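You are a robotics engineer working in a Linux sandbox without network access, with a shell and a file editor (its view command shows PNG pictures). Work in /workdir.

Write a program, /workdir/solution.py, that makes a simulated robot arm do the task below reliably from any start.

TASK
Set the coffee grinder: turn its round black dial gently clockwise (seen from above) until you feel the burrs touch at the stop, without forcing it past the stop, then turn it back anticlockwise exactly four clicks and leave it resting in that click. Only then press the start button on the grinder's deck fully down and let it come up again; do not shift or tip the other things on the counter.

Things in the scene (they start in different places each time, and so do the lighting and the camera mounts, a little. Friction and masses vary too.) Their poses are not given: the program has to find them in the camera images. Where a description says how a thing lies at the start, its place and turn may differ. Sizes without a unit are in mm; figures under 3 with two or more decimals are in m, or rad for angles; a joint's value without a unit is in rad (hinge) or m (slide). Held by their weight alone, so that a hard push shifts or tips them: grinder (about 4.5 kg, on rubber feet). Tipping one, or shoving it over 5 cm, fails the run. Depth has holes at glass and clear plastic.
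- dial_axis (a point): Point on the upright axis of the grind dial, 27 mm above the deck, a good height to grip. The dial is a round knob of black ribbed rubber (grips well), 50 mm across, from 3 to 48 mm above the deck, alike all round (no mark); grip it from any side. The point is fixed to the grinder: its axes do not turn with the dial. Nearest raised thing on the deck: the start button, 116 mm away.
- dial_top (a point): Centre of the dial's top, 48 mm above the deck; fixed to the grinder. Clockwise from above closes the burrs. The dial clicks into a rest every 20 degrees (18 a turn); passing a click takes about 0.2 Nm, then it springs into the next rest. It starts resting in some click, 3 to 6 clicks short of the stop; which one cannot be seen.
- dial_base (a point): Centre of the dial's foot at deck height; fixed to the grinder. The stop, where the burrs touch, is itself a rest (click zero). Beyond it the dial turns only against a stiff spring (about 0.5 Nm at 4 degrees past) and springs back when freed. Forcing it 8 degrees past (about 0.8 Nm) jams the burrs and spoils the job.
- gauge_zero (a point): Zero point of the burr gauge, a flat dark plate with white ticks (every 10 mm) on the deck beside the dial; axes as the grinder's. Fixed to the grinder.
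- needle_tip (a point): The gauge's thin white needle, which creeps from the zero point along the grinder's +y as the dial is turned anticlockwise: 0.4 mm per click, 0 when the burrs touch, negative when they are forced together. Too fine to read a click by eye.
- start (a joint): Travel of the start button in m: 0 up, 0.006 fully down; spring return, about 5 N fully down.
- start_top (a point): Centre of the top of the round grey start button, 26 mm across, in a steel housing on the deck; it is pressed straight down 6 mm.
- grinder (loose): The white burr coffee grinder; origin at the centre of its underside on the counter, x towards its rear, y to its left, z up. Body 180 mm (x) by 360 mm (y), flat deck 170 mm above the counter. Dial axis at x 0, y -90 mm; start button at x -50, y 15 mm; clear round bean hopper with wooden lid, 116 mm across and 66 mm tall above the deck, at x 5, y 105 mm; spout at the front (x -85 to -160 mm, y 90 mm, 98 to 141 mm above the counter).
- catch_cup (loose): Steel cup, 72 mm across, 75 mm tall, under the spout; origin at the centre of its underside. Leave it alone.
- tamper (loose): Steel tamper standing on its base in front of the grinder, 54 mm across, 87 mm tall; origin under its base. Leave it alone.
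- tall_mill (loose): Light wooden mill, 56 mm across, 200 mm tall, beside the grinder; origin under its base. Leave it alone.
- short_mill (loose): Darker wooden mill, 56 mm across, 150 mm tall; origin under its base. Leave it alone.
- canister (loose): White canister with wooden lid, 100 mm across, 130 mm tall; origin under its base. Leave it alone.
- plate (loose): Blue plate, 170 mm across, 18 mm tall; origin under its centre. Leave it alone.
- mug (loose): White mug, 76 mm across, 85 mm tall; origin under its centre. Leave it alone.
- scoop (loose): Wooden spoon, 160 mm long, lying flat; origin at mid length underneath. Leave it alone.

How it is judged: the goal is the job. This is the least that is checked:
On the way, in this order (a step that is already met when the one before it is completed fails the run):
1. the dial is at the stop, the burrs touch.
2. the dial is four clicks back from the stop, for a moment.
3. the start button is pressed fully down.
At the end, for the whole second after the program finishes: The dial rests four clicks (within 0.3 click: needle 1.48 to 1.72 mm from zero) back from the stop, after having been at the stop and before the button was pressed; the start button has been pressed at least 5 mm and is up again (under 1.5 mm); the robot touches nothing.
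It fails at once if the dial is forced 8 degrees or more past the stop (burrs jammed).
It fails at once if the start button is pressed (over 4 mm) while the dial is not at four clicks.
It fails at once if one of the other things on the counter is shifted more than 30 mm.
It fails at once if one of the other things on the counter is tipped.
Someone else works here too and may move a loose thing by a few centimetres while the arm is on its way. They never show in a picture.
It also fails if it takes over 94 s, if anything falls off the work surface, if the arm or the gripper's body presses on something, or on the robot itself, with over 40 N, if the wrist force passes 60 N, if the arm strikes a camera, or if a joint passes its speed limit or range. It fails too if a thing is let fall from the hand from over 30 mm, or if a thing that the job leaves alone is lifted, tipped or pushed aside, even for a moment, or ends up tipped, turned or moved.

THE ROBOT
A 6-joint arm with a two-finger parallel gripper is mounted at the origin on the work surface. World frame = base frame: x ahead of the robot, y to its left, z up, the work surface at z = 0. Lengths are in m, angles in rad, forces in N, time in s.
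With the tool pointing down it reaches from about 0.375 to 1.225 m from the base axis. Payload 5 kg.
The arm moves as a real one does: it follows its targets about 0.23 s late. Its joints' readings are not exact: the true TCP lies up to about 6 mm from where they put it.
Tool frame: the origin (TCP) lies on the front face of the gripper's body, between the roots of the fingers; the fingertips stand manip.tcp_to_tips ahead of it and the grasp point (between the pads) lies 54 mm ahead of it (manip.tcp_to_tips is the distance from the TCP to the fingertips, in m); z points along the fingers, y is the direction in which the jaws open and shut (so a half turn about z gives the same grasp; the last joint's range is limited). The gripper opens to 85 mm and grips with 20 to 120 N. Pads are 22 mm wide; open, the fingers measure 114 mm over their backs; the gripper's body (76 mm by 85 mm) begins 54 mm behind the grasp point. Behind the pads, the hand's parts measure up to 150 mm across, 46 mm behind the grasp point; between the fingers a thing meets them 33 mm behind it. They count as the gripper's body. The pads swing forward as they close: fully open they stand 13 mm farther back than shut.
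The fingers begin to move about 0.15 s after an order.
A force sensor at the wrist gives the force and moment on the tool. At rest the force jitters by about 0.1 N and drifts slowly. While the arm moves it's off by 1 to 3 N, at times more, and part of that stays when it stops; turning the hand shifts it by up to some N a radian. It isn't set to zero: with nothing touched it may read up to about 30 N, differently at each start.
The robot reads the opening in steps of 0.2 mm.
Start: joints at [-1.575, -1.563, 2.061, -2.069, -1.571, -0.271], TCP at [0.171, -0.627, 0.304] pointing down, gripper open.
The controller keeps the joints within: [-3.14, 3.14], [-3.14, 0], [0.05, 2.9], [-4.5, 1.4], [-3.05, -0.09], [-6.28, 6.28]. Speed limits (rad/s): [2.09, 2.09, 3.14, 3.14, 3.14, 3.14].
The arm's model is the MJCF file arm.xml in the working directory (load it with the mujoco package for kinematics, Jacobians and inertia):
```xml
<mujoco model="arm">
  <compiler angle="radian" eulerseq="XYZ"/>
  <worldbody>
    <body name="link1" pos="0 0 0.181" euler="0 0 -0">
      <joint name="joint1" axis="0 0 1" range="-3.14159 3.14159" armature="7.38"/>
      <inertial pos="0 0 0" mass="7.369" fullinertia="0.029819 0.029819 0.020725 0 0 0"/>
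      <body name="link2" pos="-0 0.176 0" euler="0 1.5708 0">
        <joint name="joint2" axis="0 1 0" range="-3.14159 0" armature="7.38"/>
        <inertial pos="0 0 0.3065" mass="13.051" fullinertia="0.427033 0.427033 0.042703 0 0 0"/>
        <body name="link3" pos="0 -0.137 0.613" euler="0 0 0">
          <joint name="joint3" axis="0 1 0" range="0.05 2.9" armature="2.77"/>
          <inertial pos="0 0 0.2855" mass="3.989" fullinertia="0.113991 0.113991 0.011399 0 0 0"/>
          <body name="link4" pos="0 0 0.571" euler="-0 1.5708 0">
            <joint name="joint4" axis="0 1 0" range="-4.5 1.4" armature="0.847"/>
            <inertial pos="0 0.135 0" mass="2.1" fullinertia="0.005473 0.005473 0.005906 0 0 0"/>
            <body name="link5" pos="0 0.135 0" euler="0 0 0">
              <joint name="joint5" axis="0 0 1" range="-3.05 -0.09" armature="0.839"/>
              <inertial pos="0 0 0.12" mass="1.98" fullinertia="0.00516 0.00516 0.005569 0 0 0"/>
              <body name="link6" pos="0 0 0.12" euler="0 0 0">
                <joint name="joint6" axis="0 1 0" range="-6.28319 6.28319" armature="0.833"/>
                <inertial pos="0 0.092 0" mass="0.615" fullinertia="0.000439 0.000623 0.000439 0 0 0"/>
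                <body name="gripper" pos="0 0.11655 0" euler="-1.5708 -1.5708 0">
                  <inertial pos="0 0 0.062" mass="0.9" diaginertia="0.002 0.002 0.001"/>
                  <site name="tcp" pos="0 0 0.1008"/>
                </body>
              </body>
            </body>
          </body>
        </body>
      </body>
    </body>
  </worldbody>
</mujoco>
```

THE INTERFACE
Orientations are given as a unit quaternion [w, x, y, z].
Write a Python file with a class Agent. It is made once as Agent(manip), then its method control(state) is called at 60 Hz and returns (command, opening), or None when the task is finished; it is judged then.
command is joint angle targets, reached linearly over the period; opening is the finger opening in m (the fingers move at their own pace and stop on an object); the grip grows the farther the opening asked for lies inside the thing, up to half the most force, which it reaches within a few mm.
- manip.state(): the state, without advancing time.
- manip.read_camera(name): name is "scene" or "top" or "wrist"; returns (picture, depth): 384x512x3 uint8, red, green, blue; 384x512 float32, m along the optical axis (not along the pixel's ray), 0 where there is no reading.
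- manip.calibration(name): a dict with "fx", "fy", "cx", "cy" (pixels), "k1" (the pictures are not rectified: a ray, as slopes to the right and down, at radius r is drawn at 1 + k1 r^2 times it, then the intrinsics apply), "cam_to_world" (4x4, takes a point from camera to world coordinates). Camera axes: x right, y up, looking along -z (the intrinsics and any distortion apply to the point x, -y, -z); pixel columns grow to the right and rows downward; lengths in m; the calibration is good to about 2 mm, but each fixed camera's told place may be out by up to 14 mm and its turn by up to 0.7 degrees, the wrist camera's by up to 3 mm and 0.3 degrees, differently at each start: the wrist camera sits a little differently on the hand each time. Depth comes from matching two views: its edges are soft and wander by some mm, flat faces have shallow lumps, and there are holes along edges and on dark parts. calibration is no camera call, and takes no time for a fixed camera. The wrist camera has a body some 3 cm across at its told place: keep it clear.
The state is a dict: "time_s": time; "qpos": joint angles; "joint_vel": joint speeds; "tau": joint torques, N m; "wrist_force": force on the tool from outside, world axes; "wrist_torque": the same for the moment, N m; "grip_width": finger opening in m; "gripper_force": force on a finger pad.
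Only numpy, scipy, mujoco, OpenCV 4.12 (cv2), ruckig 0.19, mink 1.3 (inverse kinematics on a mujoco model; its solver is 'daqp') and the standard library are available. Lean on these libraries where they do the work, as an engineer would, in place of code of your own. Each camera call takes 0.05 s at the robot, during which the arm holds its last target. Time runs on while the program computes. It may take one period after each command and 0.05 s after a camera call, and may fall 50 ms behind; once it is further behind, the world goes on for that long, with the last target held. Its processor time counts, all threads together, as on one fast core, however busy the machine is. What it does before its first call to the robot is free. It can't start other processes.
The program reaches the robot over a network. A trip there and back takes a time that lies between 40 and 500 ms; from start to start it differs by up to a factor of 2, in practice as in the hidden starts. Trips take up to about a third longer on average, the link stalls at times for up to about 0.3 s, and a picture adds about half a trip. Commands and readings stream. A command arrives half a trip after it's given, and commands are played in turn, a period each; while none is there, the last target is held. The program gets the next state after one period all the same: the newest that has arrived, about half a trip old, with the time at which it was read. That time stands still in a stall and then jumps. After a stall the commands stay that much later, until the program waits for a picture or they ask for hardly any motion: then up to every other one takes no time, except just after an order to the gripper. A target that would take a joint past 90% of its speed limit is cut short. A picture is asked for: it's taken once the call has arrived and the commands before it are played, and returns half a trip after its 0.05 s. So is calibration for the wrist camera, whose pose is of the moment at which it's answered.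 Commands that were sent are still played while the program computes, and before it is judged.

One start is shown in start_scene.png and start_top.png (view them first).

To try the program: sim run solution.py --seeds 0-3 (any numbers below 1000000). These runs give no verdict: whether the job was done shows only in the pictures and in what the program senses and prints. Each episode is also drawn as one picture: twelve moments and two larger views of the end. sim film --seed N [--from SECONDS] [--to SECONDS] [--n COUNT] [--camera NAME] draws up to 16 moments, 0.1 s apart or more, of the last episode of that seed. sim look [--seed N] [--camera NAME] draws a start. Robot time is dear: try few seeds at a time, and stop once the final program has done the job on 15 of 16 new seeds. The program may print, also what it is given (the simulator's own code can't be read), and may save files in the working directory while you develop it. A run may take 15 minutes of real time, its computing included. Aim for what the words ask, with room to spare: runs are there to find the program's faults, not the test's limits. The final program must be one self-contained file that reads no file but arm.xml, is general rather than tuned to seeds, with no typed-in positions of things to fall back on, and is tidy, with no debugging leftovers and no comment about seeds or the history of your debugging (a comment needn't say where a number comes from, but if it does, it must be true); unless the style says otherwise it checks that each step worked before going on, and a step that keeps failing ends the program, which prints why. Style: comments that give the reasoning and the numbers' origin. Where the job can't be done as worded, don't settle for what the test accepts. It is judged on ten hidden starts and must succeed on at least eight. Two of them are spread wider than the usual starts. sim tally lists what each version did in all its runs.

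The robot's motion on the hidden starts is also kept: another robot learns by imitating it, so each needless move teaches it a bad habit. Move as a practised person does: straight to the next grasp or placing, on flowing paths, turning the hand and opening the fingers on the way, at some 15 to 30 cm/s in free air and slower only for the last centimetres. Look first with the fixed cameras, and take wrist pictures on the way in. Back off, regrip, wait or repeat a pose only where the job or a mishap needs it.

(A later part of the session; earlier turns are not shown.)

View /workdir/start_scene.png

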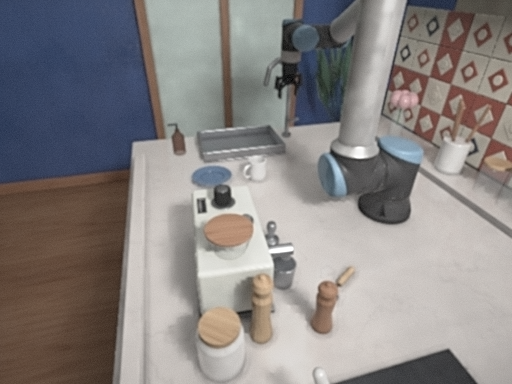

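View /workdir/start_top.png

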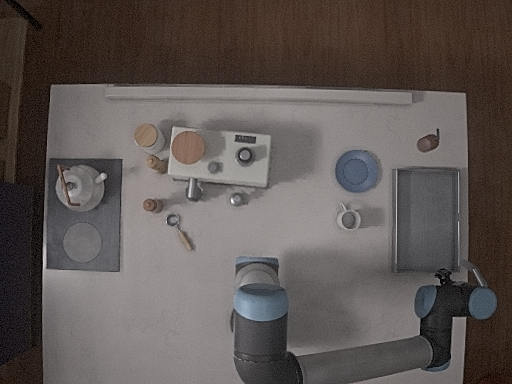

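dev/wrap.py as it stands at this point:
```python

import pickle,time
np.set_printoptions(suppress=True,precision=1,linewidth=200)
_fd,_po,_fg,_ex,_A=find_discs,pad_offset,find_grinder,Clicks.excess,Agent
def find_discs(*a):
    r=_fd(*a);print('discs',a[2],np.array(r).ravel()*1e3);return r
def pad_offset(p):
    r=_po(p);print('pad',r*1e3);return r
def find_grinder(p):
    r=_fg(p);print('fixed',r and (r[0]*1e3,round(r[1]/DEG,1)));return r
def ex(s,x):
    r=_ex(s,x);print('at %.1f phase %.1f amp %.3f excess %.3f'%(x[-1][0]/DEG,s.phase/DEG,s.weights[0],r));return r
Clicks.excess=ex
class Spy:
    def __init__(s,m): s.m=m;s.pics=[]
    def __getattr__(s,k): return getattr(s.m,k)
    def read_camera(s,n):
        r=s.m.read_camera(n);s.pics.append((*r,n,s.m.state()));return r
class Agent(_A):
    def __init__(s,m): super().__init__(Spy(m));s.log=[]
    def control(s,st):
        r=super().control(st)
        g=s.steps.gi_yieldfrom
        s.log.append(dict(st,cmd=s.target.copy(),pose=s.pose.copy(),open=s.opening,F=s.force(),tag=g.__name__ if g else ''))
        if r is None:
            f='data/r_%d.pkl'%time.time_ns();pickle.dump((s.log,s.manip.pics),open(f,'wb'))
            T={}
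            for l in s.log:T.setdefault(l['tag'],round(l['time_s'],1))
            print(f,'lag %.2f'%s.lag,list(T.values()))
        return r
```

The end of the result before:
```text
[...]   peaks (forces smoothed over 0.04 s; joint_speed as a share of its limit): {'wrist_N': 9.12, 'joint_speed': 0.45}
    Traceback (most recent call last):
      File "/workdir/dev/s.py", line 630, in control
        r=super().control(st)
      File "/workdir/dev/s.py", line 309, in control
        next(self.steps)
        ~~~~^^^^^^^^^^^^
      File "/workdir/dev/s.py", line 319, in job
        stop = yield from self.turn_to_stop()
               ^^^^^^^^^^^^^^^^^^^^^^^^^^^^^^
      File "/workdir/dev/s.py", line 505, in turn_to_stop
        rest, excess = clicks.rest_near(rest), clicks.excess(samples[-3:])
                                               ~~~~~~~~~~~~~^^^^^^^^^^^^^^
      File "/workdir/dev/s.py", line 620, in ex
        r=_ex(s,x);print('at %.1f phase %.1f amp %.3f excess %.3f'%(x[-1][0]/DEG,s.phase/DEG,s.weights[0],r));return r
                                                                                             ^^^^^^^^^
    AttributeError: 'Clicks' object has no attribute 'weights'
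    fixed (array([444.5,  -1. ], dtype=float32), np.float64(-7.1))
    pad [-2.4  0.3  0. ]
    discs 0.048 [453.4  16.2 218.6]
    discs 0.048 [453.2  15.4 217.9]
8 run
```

```bash
cd /workdir; sed -i 's/s.weights\[0\]/s.coefficients[0]/' dev/wrap.py; cat solution.py dev/wrap.py > dev/s.py && sim run dev/s.py --seeds 10-11 | grep -v -e 'drawn' -e printed -e 0.0217 | tee /tmp/o
grep -q Traceback /tmp/o || { cat dev/s.py - > dev/f.py <<'E'
_f2=find_grinder
def find_grinder(p):
    d,y=_f2(p);return d+[-.045,.025],y+.1
_c=_A.cross_to_button;n=[0]
def cross(s,d,b):
    n[0]+=1
    yield from _c(s,d,b+(n[0]==1)*.24*(d-b)*[1,1,0])
_A.cross_to_button=cross
E
sim run dev/f.py --seeds 15; }
```

```text
seed 10: ran (23.01 s, 0.12 s of it while the program computed)
  peaks (forces smoothed over 0.04 s; joint_speed as a share of its limit): {'wrist_N': 14.45, 'joint_speed': 0.44}
    fixed (array([ 538.6, -105.8], dtype=float32), np.float64(4.2))
    pad [-2.6 -0.8  0. ]
    discs 0.048 [ 544.9 -108.7  215.4]
    discs 0.048 [ 544.8 -109.6  215.2]
    at 62.7 phase 0.0 amp 0.215 excess 0.001
    at 82.8 phase 0.0 amp 0.218 excess -0.003
    at 102.7 phase 0.2 amp 0.218 excess 0.008
    at 123.1 phase 0.0 amp 0.222 excess 0.236
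    The burrs touch after 6 clicks (0.24 Nm more than a click).
    Turned back 4 clicks, to 0.0 degrees from the rest.
    The fingertips bottom out after 5.9 mm of spring.
    Done: the dial is four clicks back from the stop and start was pressed.
    data/r_1799215696703204567.pkl lag 0.42 [0.0, 3.0, 5.1, 6.9, 13.1, 16.0, 16.2, 21.5]
seed 11: ran (21.37 s, 0.1 s of it while the program computed)
  peaks (forces smoothed over 0.04 s; joint_speed as a share of its limit): {'wrist_N': 12.65, 'joint_speed': 0.47}
    fixed (array([456.8, -49.1], dtype=float32), np.float64(-17.6))
    pad [-3.1  1.6  0. ]
    discs 0.048 [473.  -43.5 216.1]
    discs 0.048 [473.3 -44.6 215.4]
    at 62.8 phase 0.4 amp 0.218 excess -0.021
    at 83.2 phase 0.6 amp 0.222 excess 0.000
    at 103.3 phase 0.6 amp 0.222 excess 0.270
    The burrs touch after 5 clicks (0.27 Nm more than a click).
    Turned back 4 clicks, to 0.2 degrees from the rest.
    The fingertips bottom out after 5.9 mm of spring.
    Done: the dial is four clicks back from the stop and start was pressed.
    data/r_1799215694035011292.pkl lag 0.32 [0.0, 3.1, 5.2, 6.7, 11.6, 14.5, 14.8, 19.8]
2 run
seed 15: ran (26.33 s, 0.08 s of it while the program computed)
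  peaks (forces smoothed over 0.04 s; joint_speed as a share of its limit): {'wrist_N': 13.23, 'joint_speed': 0.44}
  printed:
    fixed (array([470.3, -28.6], dtype=float32), np.float64(-3.9))
    pad [-0.5 -1.8  0. ]
    discs 0.048 [474.8 -35.1 217.9]
    discs 0.0217 []
    pad [ 0. -0.  0.]
    discs 0.048 [475.5 -35.  218.3]
    discs 0.0217 [432.6  72.7 192.5]
    discs 0.048 [475.  -35.3 217.7]
    discs 0.0217 [431.7  72.7 191.8]
    at 62.7 phase 0.0 amp 0.212 excess 0.023
    at 82.8 phase 0.2 amp 0.218 excess 0.263
    The burrs touch after 4 clicks (0.26 Nm more than a click).
    Turned back 4 clicks, to 0.4 degrees from the rest.
    pad [-0. -0.  0.]
    discs 0.048 [474.1 -34.8 217.4]
    discs 0.0217 [430.9  73.5 191.8]
    The fingertips bottom out after 6.0 mm of spring.
    Done: the dial is four clicks back from the stop and start was pressed.
    data/r_1799215763817804378.pkl lag 0.29 [0.0, 3.1, 6.5, 8.2, 12.2, 15.0, 15.2, 24.8]
seed 15 drawn, picture: /workdir/pics/film_34_15.png
1 run
```

```bash
cd /workdir; sed -n '1,56p;280,440p' solution.py; awk 'length>120' solution.py
```

```text
"""Set the coffee grinder four clicks back from the stop, then press start.

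A fixed camera finds the grinder to within a few cm, and a wrist picture on the
way in finds the dial and the button. From there on the job is done by feel.

The tool always points down, so a pose is [x, y, z, yaw] of the TCP, yaw being
the heading of the tool's x axis (the side that carries the wrist camera).
Each step is a generator that updates the target pose and yields once a period.
"""
from collections import deque

import cv2
import mink
import mujoco
import numpy as np
from ruckig import InputParameter, Ruckig, Trajectory
from scipy.interpolate import BPoly

DT = 1 / 60
DEG = np.pi / 180
UP = np.array([0.0, 0.0, 1.0, 0.0])

# The grinder, from the task's description: places in its own frame, heights
# above its deck.
DECK_Z = 0.170
DIAL_XY, DIAL_RADIUS, DIAL_HEIGHT = np.array([0.0, -0.090]), 0.025, 0.048
LID_XY, LID_RADIUS, LID_HEIGHT = np.array([0.005, 0.105]), 0.058, 0.066
BUTTON_XY, BUTTON_RADIUS = np.array([-0.050, 0.015]), 0.013
BUTTON_TRAVEL, BUTTON_FORCE = 0.006, 5.0
BUTTON_HEIGHT = 0.0217  # not described; measured with the wrist camera
BUTTON_PRELOAD = 2.0  # force at which it starts to move; measured with the wrist sensor
GRIP_HEIGHT = 0.027
CLICK = 20 * DEG
FEWEST_CLICKS, MOST_CLICKS, CLICKS_BACK = 3, 6, 4
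# Measured with the wrist sensor: a click's torque is a sawtooth that climbs
# steeply from this far before a rest to this far after it, then sinks slowly.
CLICK_FLANK = 2 * DEG
# Fitted to recorded turns: the angle reading trails the torque reading (s), and
# turning adds drag (Nm s/rad). Removing both makes fast and slow clicks alike.
ANGLE_DELAY, DIAL_DRAG = 0.011, 0.057

# The gripper, from the robot's description.
FULL_OPENING, GRASP_DEPTH, PAD_WIDTH = 0.085, 0.054, 0.022

# Hand yaws relative to the grinder. For gripping, the wrist camera sees the
# button beside the fingers instead of behind the palm, and the jaws close
# along the grinder's long side, the way it is hardest to tip. For pressing,
# the wide knuckles lie about square to the line from the button to the hopper
# (59 degrees), with the camera on the far side from the hopper.
GRIP_YAW, PRESS_YAW = -160 * DEG, -130 * DEG
# TCP height for the first wrist picture: open fingertips 5 cm above the dial.
HOVER_Z = DECK_Z + DIAL_HEIGHT + 0.11
ATTEMPTS = 3


class StepFailed(Exception):
    lengths = np.r_[0, np.cumsum(np.linalg.norm(steps, axis=1))]
    return curve(np.interp(smooth_progress(lengths[-1], speed, acceleration, end_speed), lengths, knots))


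# ---------------------------------------------------------------- the job

class Agent:
    def __init__(self, manip):
        self.manip = manip
        self.arm = Arm()
        self.state = manip.state()
        tool = self.arm.tool_to_world(self.state["qpos"])
        self.arm.commanded.update(self.state["qpos"])
        self.target = np.r_[tool[:3, 3], heading(tool[:, 0])]  # as commanded
        self.pose = self.target.copy()  # as last reported
        self.opening = FULL_OPENING
        # Asking for the camera's mount once saves a trip at every picture.
        wrist = manip.calibration("wrist")
        self.wrist_rays = pixel_rays(wrist)
        self.wrist_to_tool = np.linalg.inv(tool) @ wrist["cam_to_world"]
        self.forces = deque(maxlen=8)
        self.force_zero = np.zeros(3)
        self.lag = None  # s from a command to the report of its effect
        self.grip_yaw = None  # dial angles count clockwise from this yaw
        self.steps = self.job()

    def control(self, state):
        self.sense(state)
        try:
            next(self.steps)
        except StopIteration:
            return None
        return self.arm.joints_for(self.target), self.opening

    def job(self):
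        try:
            yield from self.approach()
            dial, button = yield from self.reach_round_dial()
            yield from self.grip_dial(dial)
            stop = yield from self.turn_to_stop()
            yield from self.turn_back(stop)
            yield from self.let_go()
            yield from self.press_start(dial, button)
            print("Done: the dial is four clicks back from the stop and start was pressed.")
        except StepFailed as reason:
            print(f"Giving up: {reason}.")
            yield from self.withdraw()

    # Senses

    def sense(self, state):
        self.state = state
        tool = self.arm.tool_to_world(state["qpos"])
        self.pose = np.r_[tool[:3, 3], nearest(heading(tool[:, 0]), self.target[3])]
        self.forces.append(state["wrist_force"])

    def tare(self):
        self.force_zero = np.mean(self.forces, axis=0)

    def force(self):
        return np.mean(list(self.forces)[-3:], axis=0) - self.force_zero

    def wrist_view(self, calibrate=False):
        """World points and their heights above the deck; the arm must be still."""
        _, depth = self.manip.read_camera("wrist")
        if calibrate:
            self.wrist_to_tool[:3, 3] -= pad_offset(point_image(self.wrist_rays, depth, self.wrist_to_tool))
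        tool = self.arm.tool_to_world(self.manip.state()["qpos"])
        points = point_image(self.wrist_rays, depth, tool @ self.wrist_to_tool)
        return points, heights_above(points, DECK_Z, 0.016)

    # Moves

    def travel(self, *poses, speed=0.28):
        for self.target in flowing_path([self.target, *poses], speed):
            yield

    def periods_until(self, done, seconds, complaint):
        """Yield once a period until done() holds; fail if it takes too long."""
        for _ in range(round(seconds / DT)):
            if done():
                return
            yield
        raise StepFailed(complaint)

    def arrive(self):
        """Wait for the lagging arm; it does the last 2 mm while the report travels."""
        yield from self.periods_until(lambda: np.linalg.norm((self.pose - self.target)[:3]) < 0.002,
                                      3, "the arm does not reach its target")

    def give_way(self):
        """Let the hand drift with the force on it, so it stays centred on the dial.

        The grip measures about 15 N/mm. Shedding half the load per lag is quick
        and still stable. The first 1.5 N may be sensor error and is ignored.
        """
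        force = self.force()
        size = np.linalg.norm(force)
        if size > 1.5:
            self.target[:3] += force * (1 - 1.5 / size) / 15e3 * 0.5 * DT / self.lag

    def turn(self, goal):
        """Turn the dial to an angle; return the (angle, torque) samples on the way.

        It ends once the last three samples lie within 0.6 degrees of the goal.
        """
        start, end = self.target[3], self.grip_yaw - goal
        yaws = (start + turned for turned in smooth_progress(end - start, 40 * DEG, 150 * DEG))
        samples, read_at = [], self.state["time_s"]

        def there():
            return len(samples) >= 3 and abs(samples[-3][0] - goal) < 0.6 * DEG

        for _ in self.periods_until(there, 8, "the dial does not turn"):
            if np.linalg.norm(self.force()) > 35:  # near the grinder's weight
                raise StepFailed("the hand is pushing the grinder")
            self.target[3] = next(yaws, end)
            self.give_way()
            yield
            if self.state["time_s"] > read_at:  # a stalled link repeats the state
                read_at, speed = self.state["time_s"], self.state["joint_vel"][5]
                samples.append((self.grip_yaw - self.pose[3] + ANGLE_DELAY * speed,
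                                self.state["wrist_torque"][2] - DIAL_DRAG * speed))
        return samples

    # Steps

    def approach(self):
        """Find the grinder and go above its dial, timing the lag on the way."""
        for name in ("top", "scene") * ATTEMPTS:
            calibration = self.manip.calibration(name)
            _, depth = self.manip.read_camera(name)
            found = find_grinder(point_image(pixel_rays(calibration), depth, calibration["cam_to_world"]))
            if found:
                break
        else:
            raise StepFailed("neither fixed camera shows the grinder")
        dial, yaw = found
        hover = np.r_[dial, HOVER_Z, nearest(yaw + GRIP_YAW, self.target[3])]
        # Seen from above the path is straight: that leads away from the tap beside
        # the start, which a swing of the base would sweep. It gains height early.
        midway = (self.target + hover) / 2
        midway[2] = hover[2] + 0.02
        lags = []
        for pose in flowing_path([self.target, midway, hover], 0.30):
            step, behind = (np.linalg.norm((pose - other)[:3]) for other in (self.target, self.pose))
            lags.append(DT * behind / max(step, 1e-6))
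            self.target = pose
            yield
        # The arm's 0.23 s plus a network trip of 0.04 to 0.5 s.
        self.lag = np.clip(np.median(lags), 0.27, 0.9)

    def locate_controls(self):
        """Top centres of the dial and the button, from above with open fingers."""
        for _ in range(ATTEMPTS):
            yield from self.arrive()
            dial, button = find_controls(*self.wrist_view(calibrate=True))
            if button is not None:
                return dial, button
            # The grinder may have been moved: centre on it and widen the view.
            better = self.target + 0.04 * UP
```

```bash
cd /workdir; sim run solution.py --seeds 1000-1007 | grep -v printed
```

```text
seed 1000: ran (21.49 s)
  peaks (forces smoothed over 0.04 s; joint_speed as a share of its limit): {'wrist_N': 14.03, 'joint_speed': 0.37}
    The burrs touch after 5 clicks (0.24 Nm more than a click).
    Turned back 4 clicks, to 0.2 degrees from the rest.
    The fingertips bottom out after 6.1 mm of spring.
    Done: the dial is four clicks back from the stop and start was pressed.
seed 1001: ran (20.52 s)
  peaks (forces smoothed over 0.04 s; joint_speed as a share of its limit): {'wrist_N': 13.14, 'joint_speed': 0.4}
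    The burrs touch after 4 clicks (0.24 Nm more than a click).
    Turned back 4 clicks, to 0.2 degrees from the rest.
    The fingertips bottom out after 5.7 mm of spring.
    Done: the dial is four clicks back from the stop and start was pressed.
seed 1002: ran (18.98 s)
  peaks (forces smoothed over 0.04 s; joint_speed as a share of its limit): {'wrist_N': 12.82, 'joint_speed': 0.41}
    The burrs touch after 4 clicks (0.24 Nm more than a click).
    Turned back 4 clicks, to 0.4 degrees from the rest.
    The fingertips bottom out after 6.1 mm of spring.
    Done: the dial is four clicks back from the stop and start was pressed.
seed 1003: ran (20.8 s)
  peaks (forces smoothed over 0.04 s; joint_speed as a share of its limit): {'wrist_N': 14.01, 'joint_speed': 0.4}
    The burrs touch after 5 clicks (0.26 Nm more than a click).
    Turned back 4 clicks, to 0.2 degrees from the rest.
    The fingertips bottom out after 5.9 mm of spring.
    Done: the dial is four clicks back from the stop and start was pressed.
seed 1004: ran (17.76 s)
  peaks (forces smoothed over 0.04 s; joint_speed as a share of its limit): {'wrist_N': 13.12, 'joint_speed': 0.45}
    The burrs touch after 3 clicks (0.22 Nm more than a click).
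    Turned back 4 clicks, to 0.4 degrees from the rest.
    The fingertips bottom out after 6.0 mm of spring.
    Done: the dial is four clicks back from the stop and start was pressed.
seed 1005: ran (19.31 s)
  peaks (forces smoothed over 0.04 s; joint_speed as a share of its limit): {'wrist_N': 14.97, 'joint_speed': 0.39}
    The burrs touch after 4 clicks (0.24 Nm more than a click).
    Turned back 4 clicks, to 0.2 degrees from the rest.
    The fingertips bottom out after 5.9 mm of spring.
    Done: the dial is four clicks back from the stop and start was pressed.
seed 1006: ran (19.55 s)
  peaks (forces smoothed over 0.04 s; joint_speed as a share of its limit): {'wrist_N': 13.22, 'joint_speed': 0.47}
    The burrs touch after 4 clicks (0.29 Nm more than a click).
    Turned back 4 clicks, to 0.2 degrees from the rest.
    The fingertips bottom out after 5.8 mm of spring.
    Done: the dial is four clicks back from the stop and start was pressed.
seed 1007: ran (20.98 s)
  peaks (forces smoothed over 0.04 s; joint_speed as a share of its limit): {'wrist_N': 13.54, 'joint_speed': 0.45}
    The burrs touch after 5 clicks (0.28 Nm more than a click).
    Turned back 4 clicks, to 0.2 degrees from the rest.
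    The fingertips bottom out after 6.0 mm of spring.
    Done: the dial is four clicks back from the stop and start was pressed.
seed 1000 drawn, picture: /workdir/pics/film_42_1000.png
seed 1001 drawn, picture: /workdir/pics/film_42_1001.png
seed 1002 drawn, picture: /workdir/pics/film_42_1002.png
seed 1003 drawn, picture: /workdir/pics/film_42_1003.png
seed 1004 drawn, picture: /workdir/pics/film_42_1004.png
seed 1005 drawn, picture: /workdir/pics/film_42_1005.png
seed 1006 drawn, picture: /workdir/pics/film_42_1006.png
seed 1007 drawn, picture: /workdir/pics/film_42_1007.png
8 run
```

```bash
cd /workdir; sim run solution.py --seeds 1008-1015 | grep -v -e printed -e drawn; sim tally | tail -30
python - <<'E'
import cv2,glob,numpy as np
o=[]
for s in range(1000,1016):
    im=cv2.imread(glob.glob('pics/film_*_%d.png'%s)[0])
    o.append(np.hstack([im[:225,:300],im[450:675,900:],cv2.resize(im[675:,:600],(300,225),interpolation=cv2.INTER_AREA)]))
cv2.imwrite('pics/a.png',np.hstack([np.vstack(o[:8]),np.vstack(o[8:])]))
E
```

View /workdir/pics/a.png

```text
seed 1008: ran (19.53 s)
  peaks (forces smoothed over 0.04 s; joint_speed as a share of its limit): {'wrist_N': 15.93, 'joint_speed': 0.34}
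    The burrs touch after 4 clicks (0.25 Nm more than a click).
    Turned back 4 clicks, to 0.2 degrees from the rest.
    The fingertips bottom out after 5.8 mm of spring.
    Done: the dial is four clicks back from the stop and start was pressed.
seed 1009: ran (20.04 s)
  peaks (forces smoothed over 0.04 s; joint_speed as a share of its limit): {'wrist_N': 12.67, 'joint_speed': 0.38}
    The burrs touch after 4 clicks (0.28 Nm more than a click).
    Turned back 4 clicks, to 0.2 degrees from the rest.
    The fingertips bottom out after 6.1 mm of spring.
    Done: the dial is four clicks back from the stop and start was pressed.
seed 1010: ran (19.57 s)
  peaks (forces smoothed over 0.04 s; joint_speed as a share of its limit): {'wrist_N': 12.92, 'joint_speed': 0.33}
    The burrs touch after 4 clicks (0.25 Nm more than a click).
    Turned back 4 clicks, to 0.2 degrees from the rest.
    The fingertips bottom out after 6.0 mm of spring.
    Done: the dial is four clicks back from the stop and start was pressed.
seed 1011: ran (22.78 s)
  peaks (forces smoothed over 0.04 s; joint_speed as a share of its limit): {'wrist_N': 14.04, 'joint_speed': 0.42}
    The burrs touch after 6 clicks (0.27 Nm more than a click).
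    Turned back 4 clicks, to 0.2 degrees from the rest.
    The fingertips bottom out after 5.8 mm of spring.
    Done: the dial is four clicks back from the stop and start was pressed.
seed 1012: ran (21.51 s)
  peaks (forces smoothed over 0.04 s; joint_speed as a share of its limit): {'wrist_N': 14.22, 'joint_speed': 0.38}
    The burrs touch after 5 clicks (0.27 Nm more than a click).
    Turned back 4 clicks, to 0.0 degrees from the rest.
    The fingertips bottom out after 6.0 mm of spring.
    Done: the dial is four clicks back from the stop and start was pressed.
seed 1013: ran (19.28 s)
  peaks (forces smoothed over 0.04 s; joint_speed as a share of its limit): {'wrist_N': 12.3, 'joint_speed': 0.38}
    The burrs touch after 3 clicks (0.26 Nm more than a click).
    Turned back 4 clicks, to 0.4 degrees from the rest.
    The fingertips bottom out after 5.9 mm of spring.
    Done: the dial is four clicks back from the stop and start was pressed.
seed 1014: ran (23.65 s)
  peaks (forces smoothed over 0.04 s; joint_speed as a share of its limit): {'wrist_N': 12.25, 'joint_speed': 0.43}
    The burrs touch after 6 clicks (0.23 Nm more than a click).
    Turned back 4 clicks, to 0.0 degrees from the rest.
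    The fingertips bottom out after 6.0 mm of spring.
    Done: the dial is four clicks back from the stop and start was pressed.
seed 1015: ran (22.77 s)
  peaks (forces smoothed over 0.04 s; joint_speed as a share of its limit): {'wrist_N': 11.61, 'joint_speed': 0.38}
    The burrs touch after 5 clicks (0.27 Nm more than a click).
    Turned back 4 clicks, to 0.2 degrees from the rest.
    The fingertips bottom out after 6.0 mm of spring.
    Done: the dial is four clicks back from the stop and start was pressed.
8 run
version 1, dev/grab.py: 8 runs, on seeds 0-7; peak wrist force 0 N, highest fall 0 mm, largest shift of a thing to be left alone 0 mm
version 2, dev/t1.py: 3 runs, on seeds 0-2; peak wrist force 1 N, highest fall 0 mm, largest shift of a thing to be left alone 0 mm
version 3, dev/t2.py: 3 runs, on seeds 0-2; peak wrist force 21 N, highest fall 0 mm, largest shift of a thing to be left alone 0 mm
version 4, dev/s.py: 3 runs, on seeds 0-2; peak wrist force 11 N, highest fall 0 mm, largest shift of a thing to be left alone 0 mm
version 5, dev/s.py: 6 runs, on seeds 3-8; peak wrist force 20 N, highest fall 0 mm, largest shift of a thing to be left alone 0 mm
version 6, dev/s.py: 8 runs, on seeds 9-16; peak wrist force 14 N, highest fall 0 mm, largest shift of a thing to be left alone 0 mm
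version 7, dev/s.py: 2 runs, on seeds 10-11; peak wrist force 14 N, highest fall 0 mm, largest shift of a thing to be left alone 0 mm
version 8, dev/f.py: 1 runs, on seeds 15; peak wrist force 13 N, highest fall 0 mm, largest shift of a thing to be left alone 0 mm
version 9, solution.py as it stands: 16 runs, on seeds 1000-1015; peak wrist force 16 N, highest fall 0 mm, largest shift of a thing to be left alone 0 mm
```

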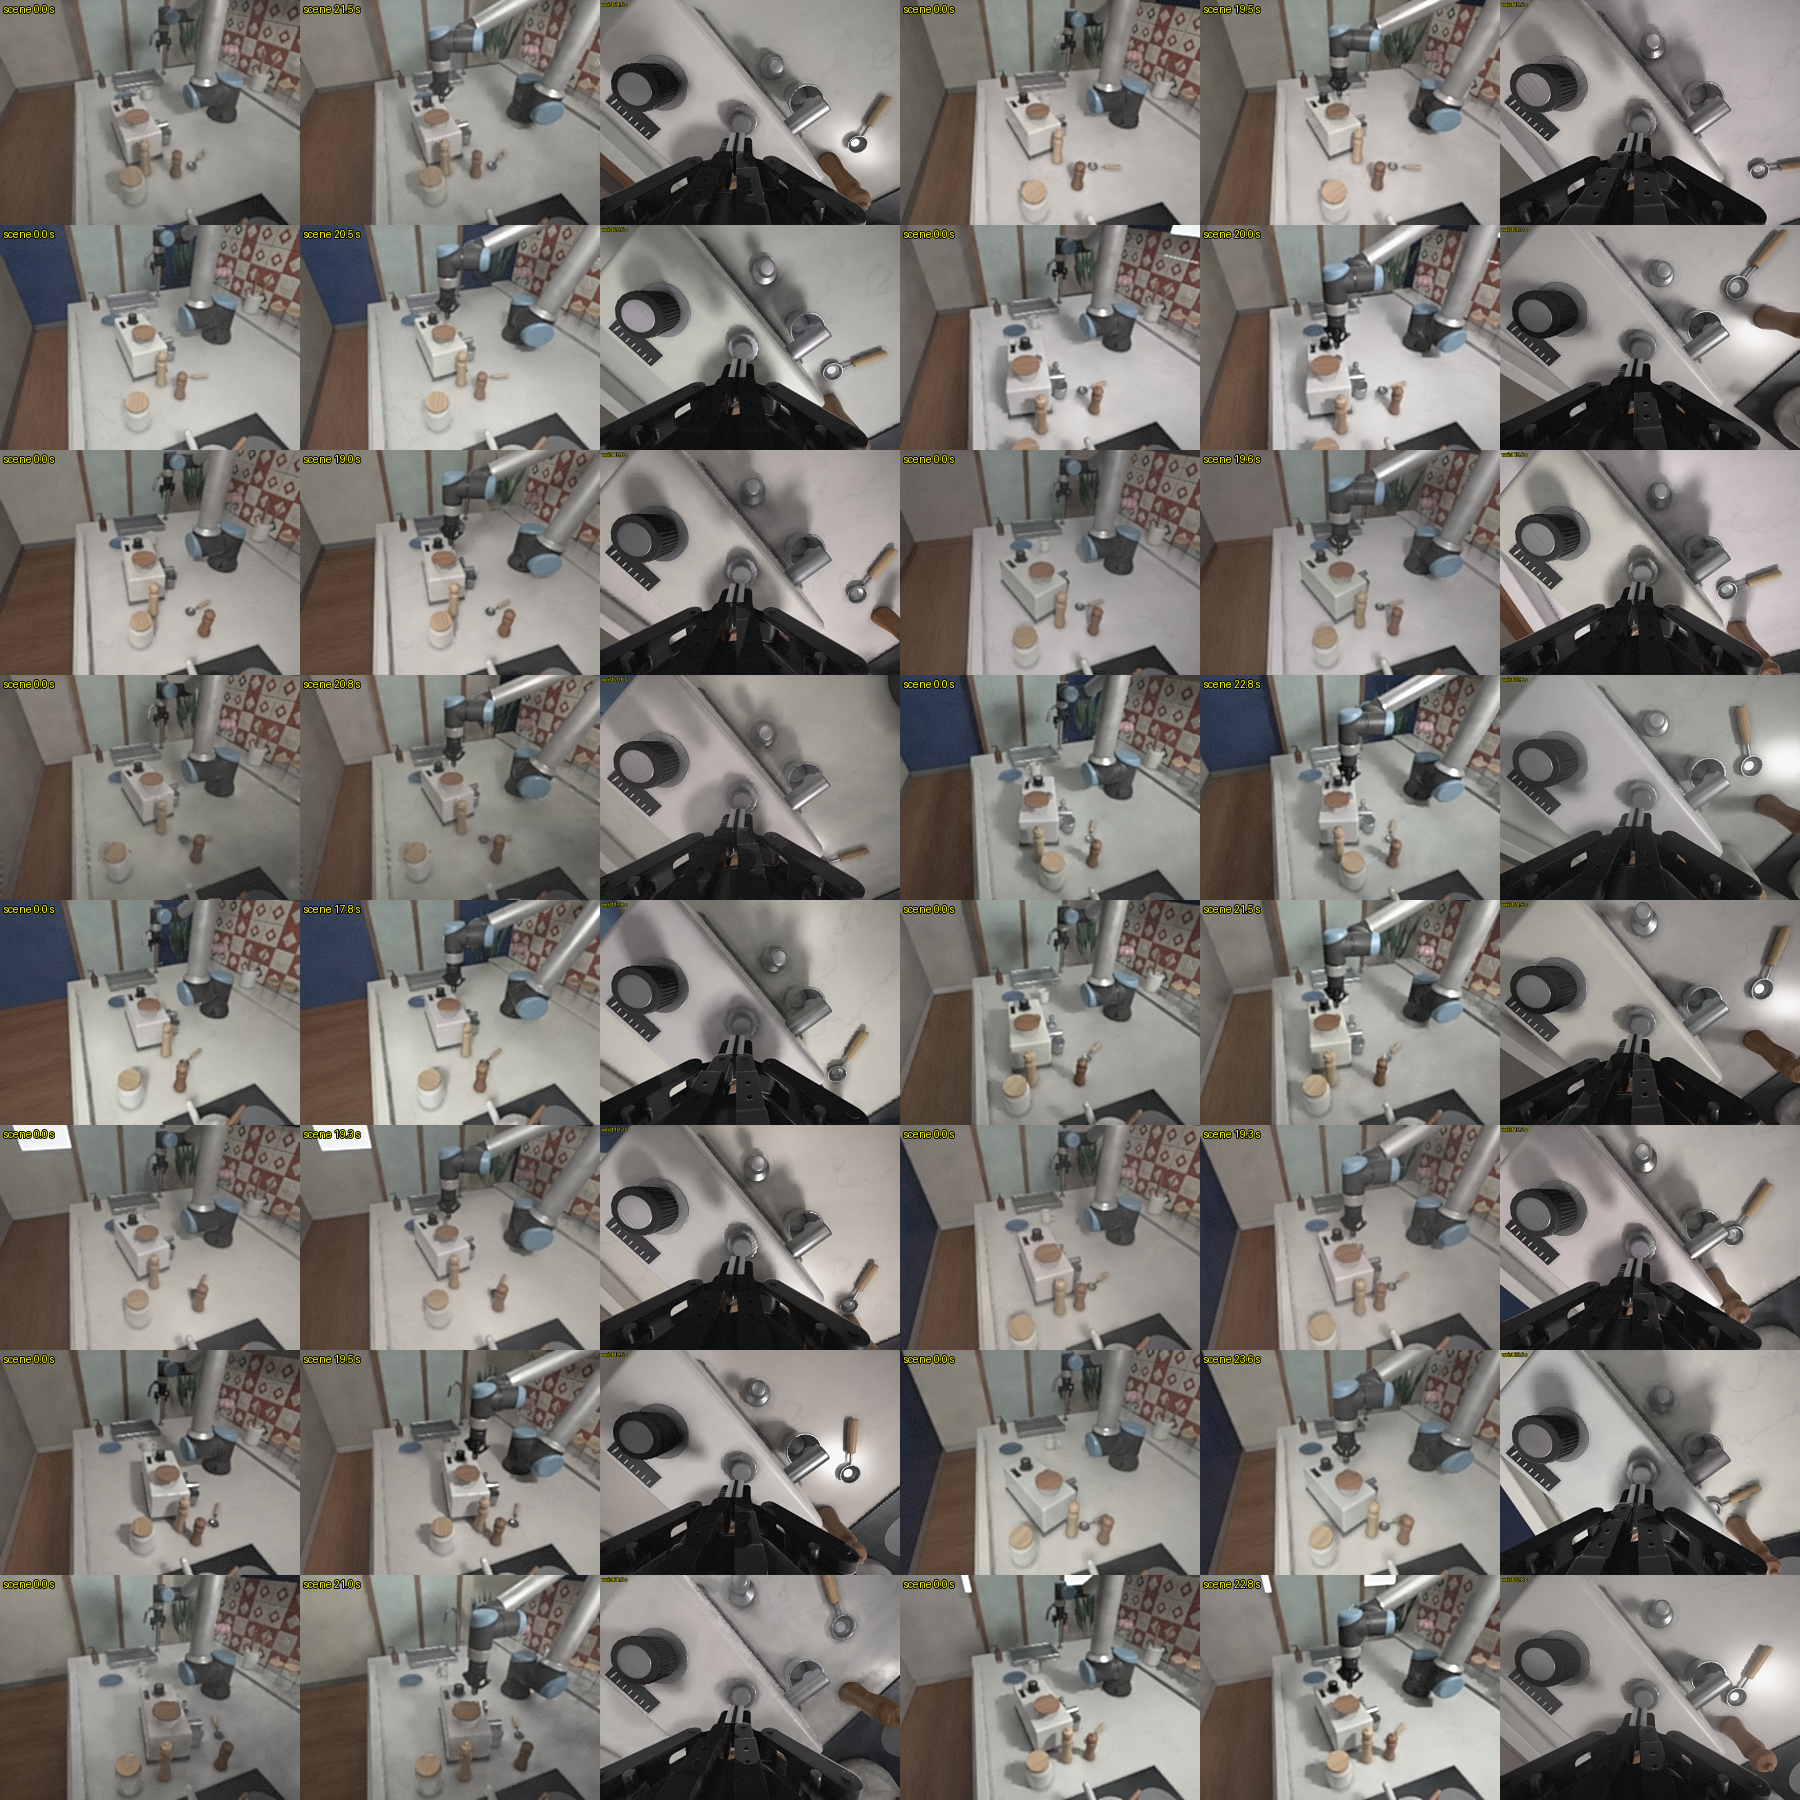

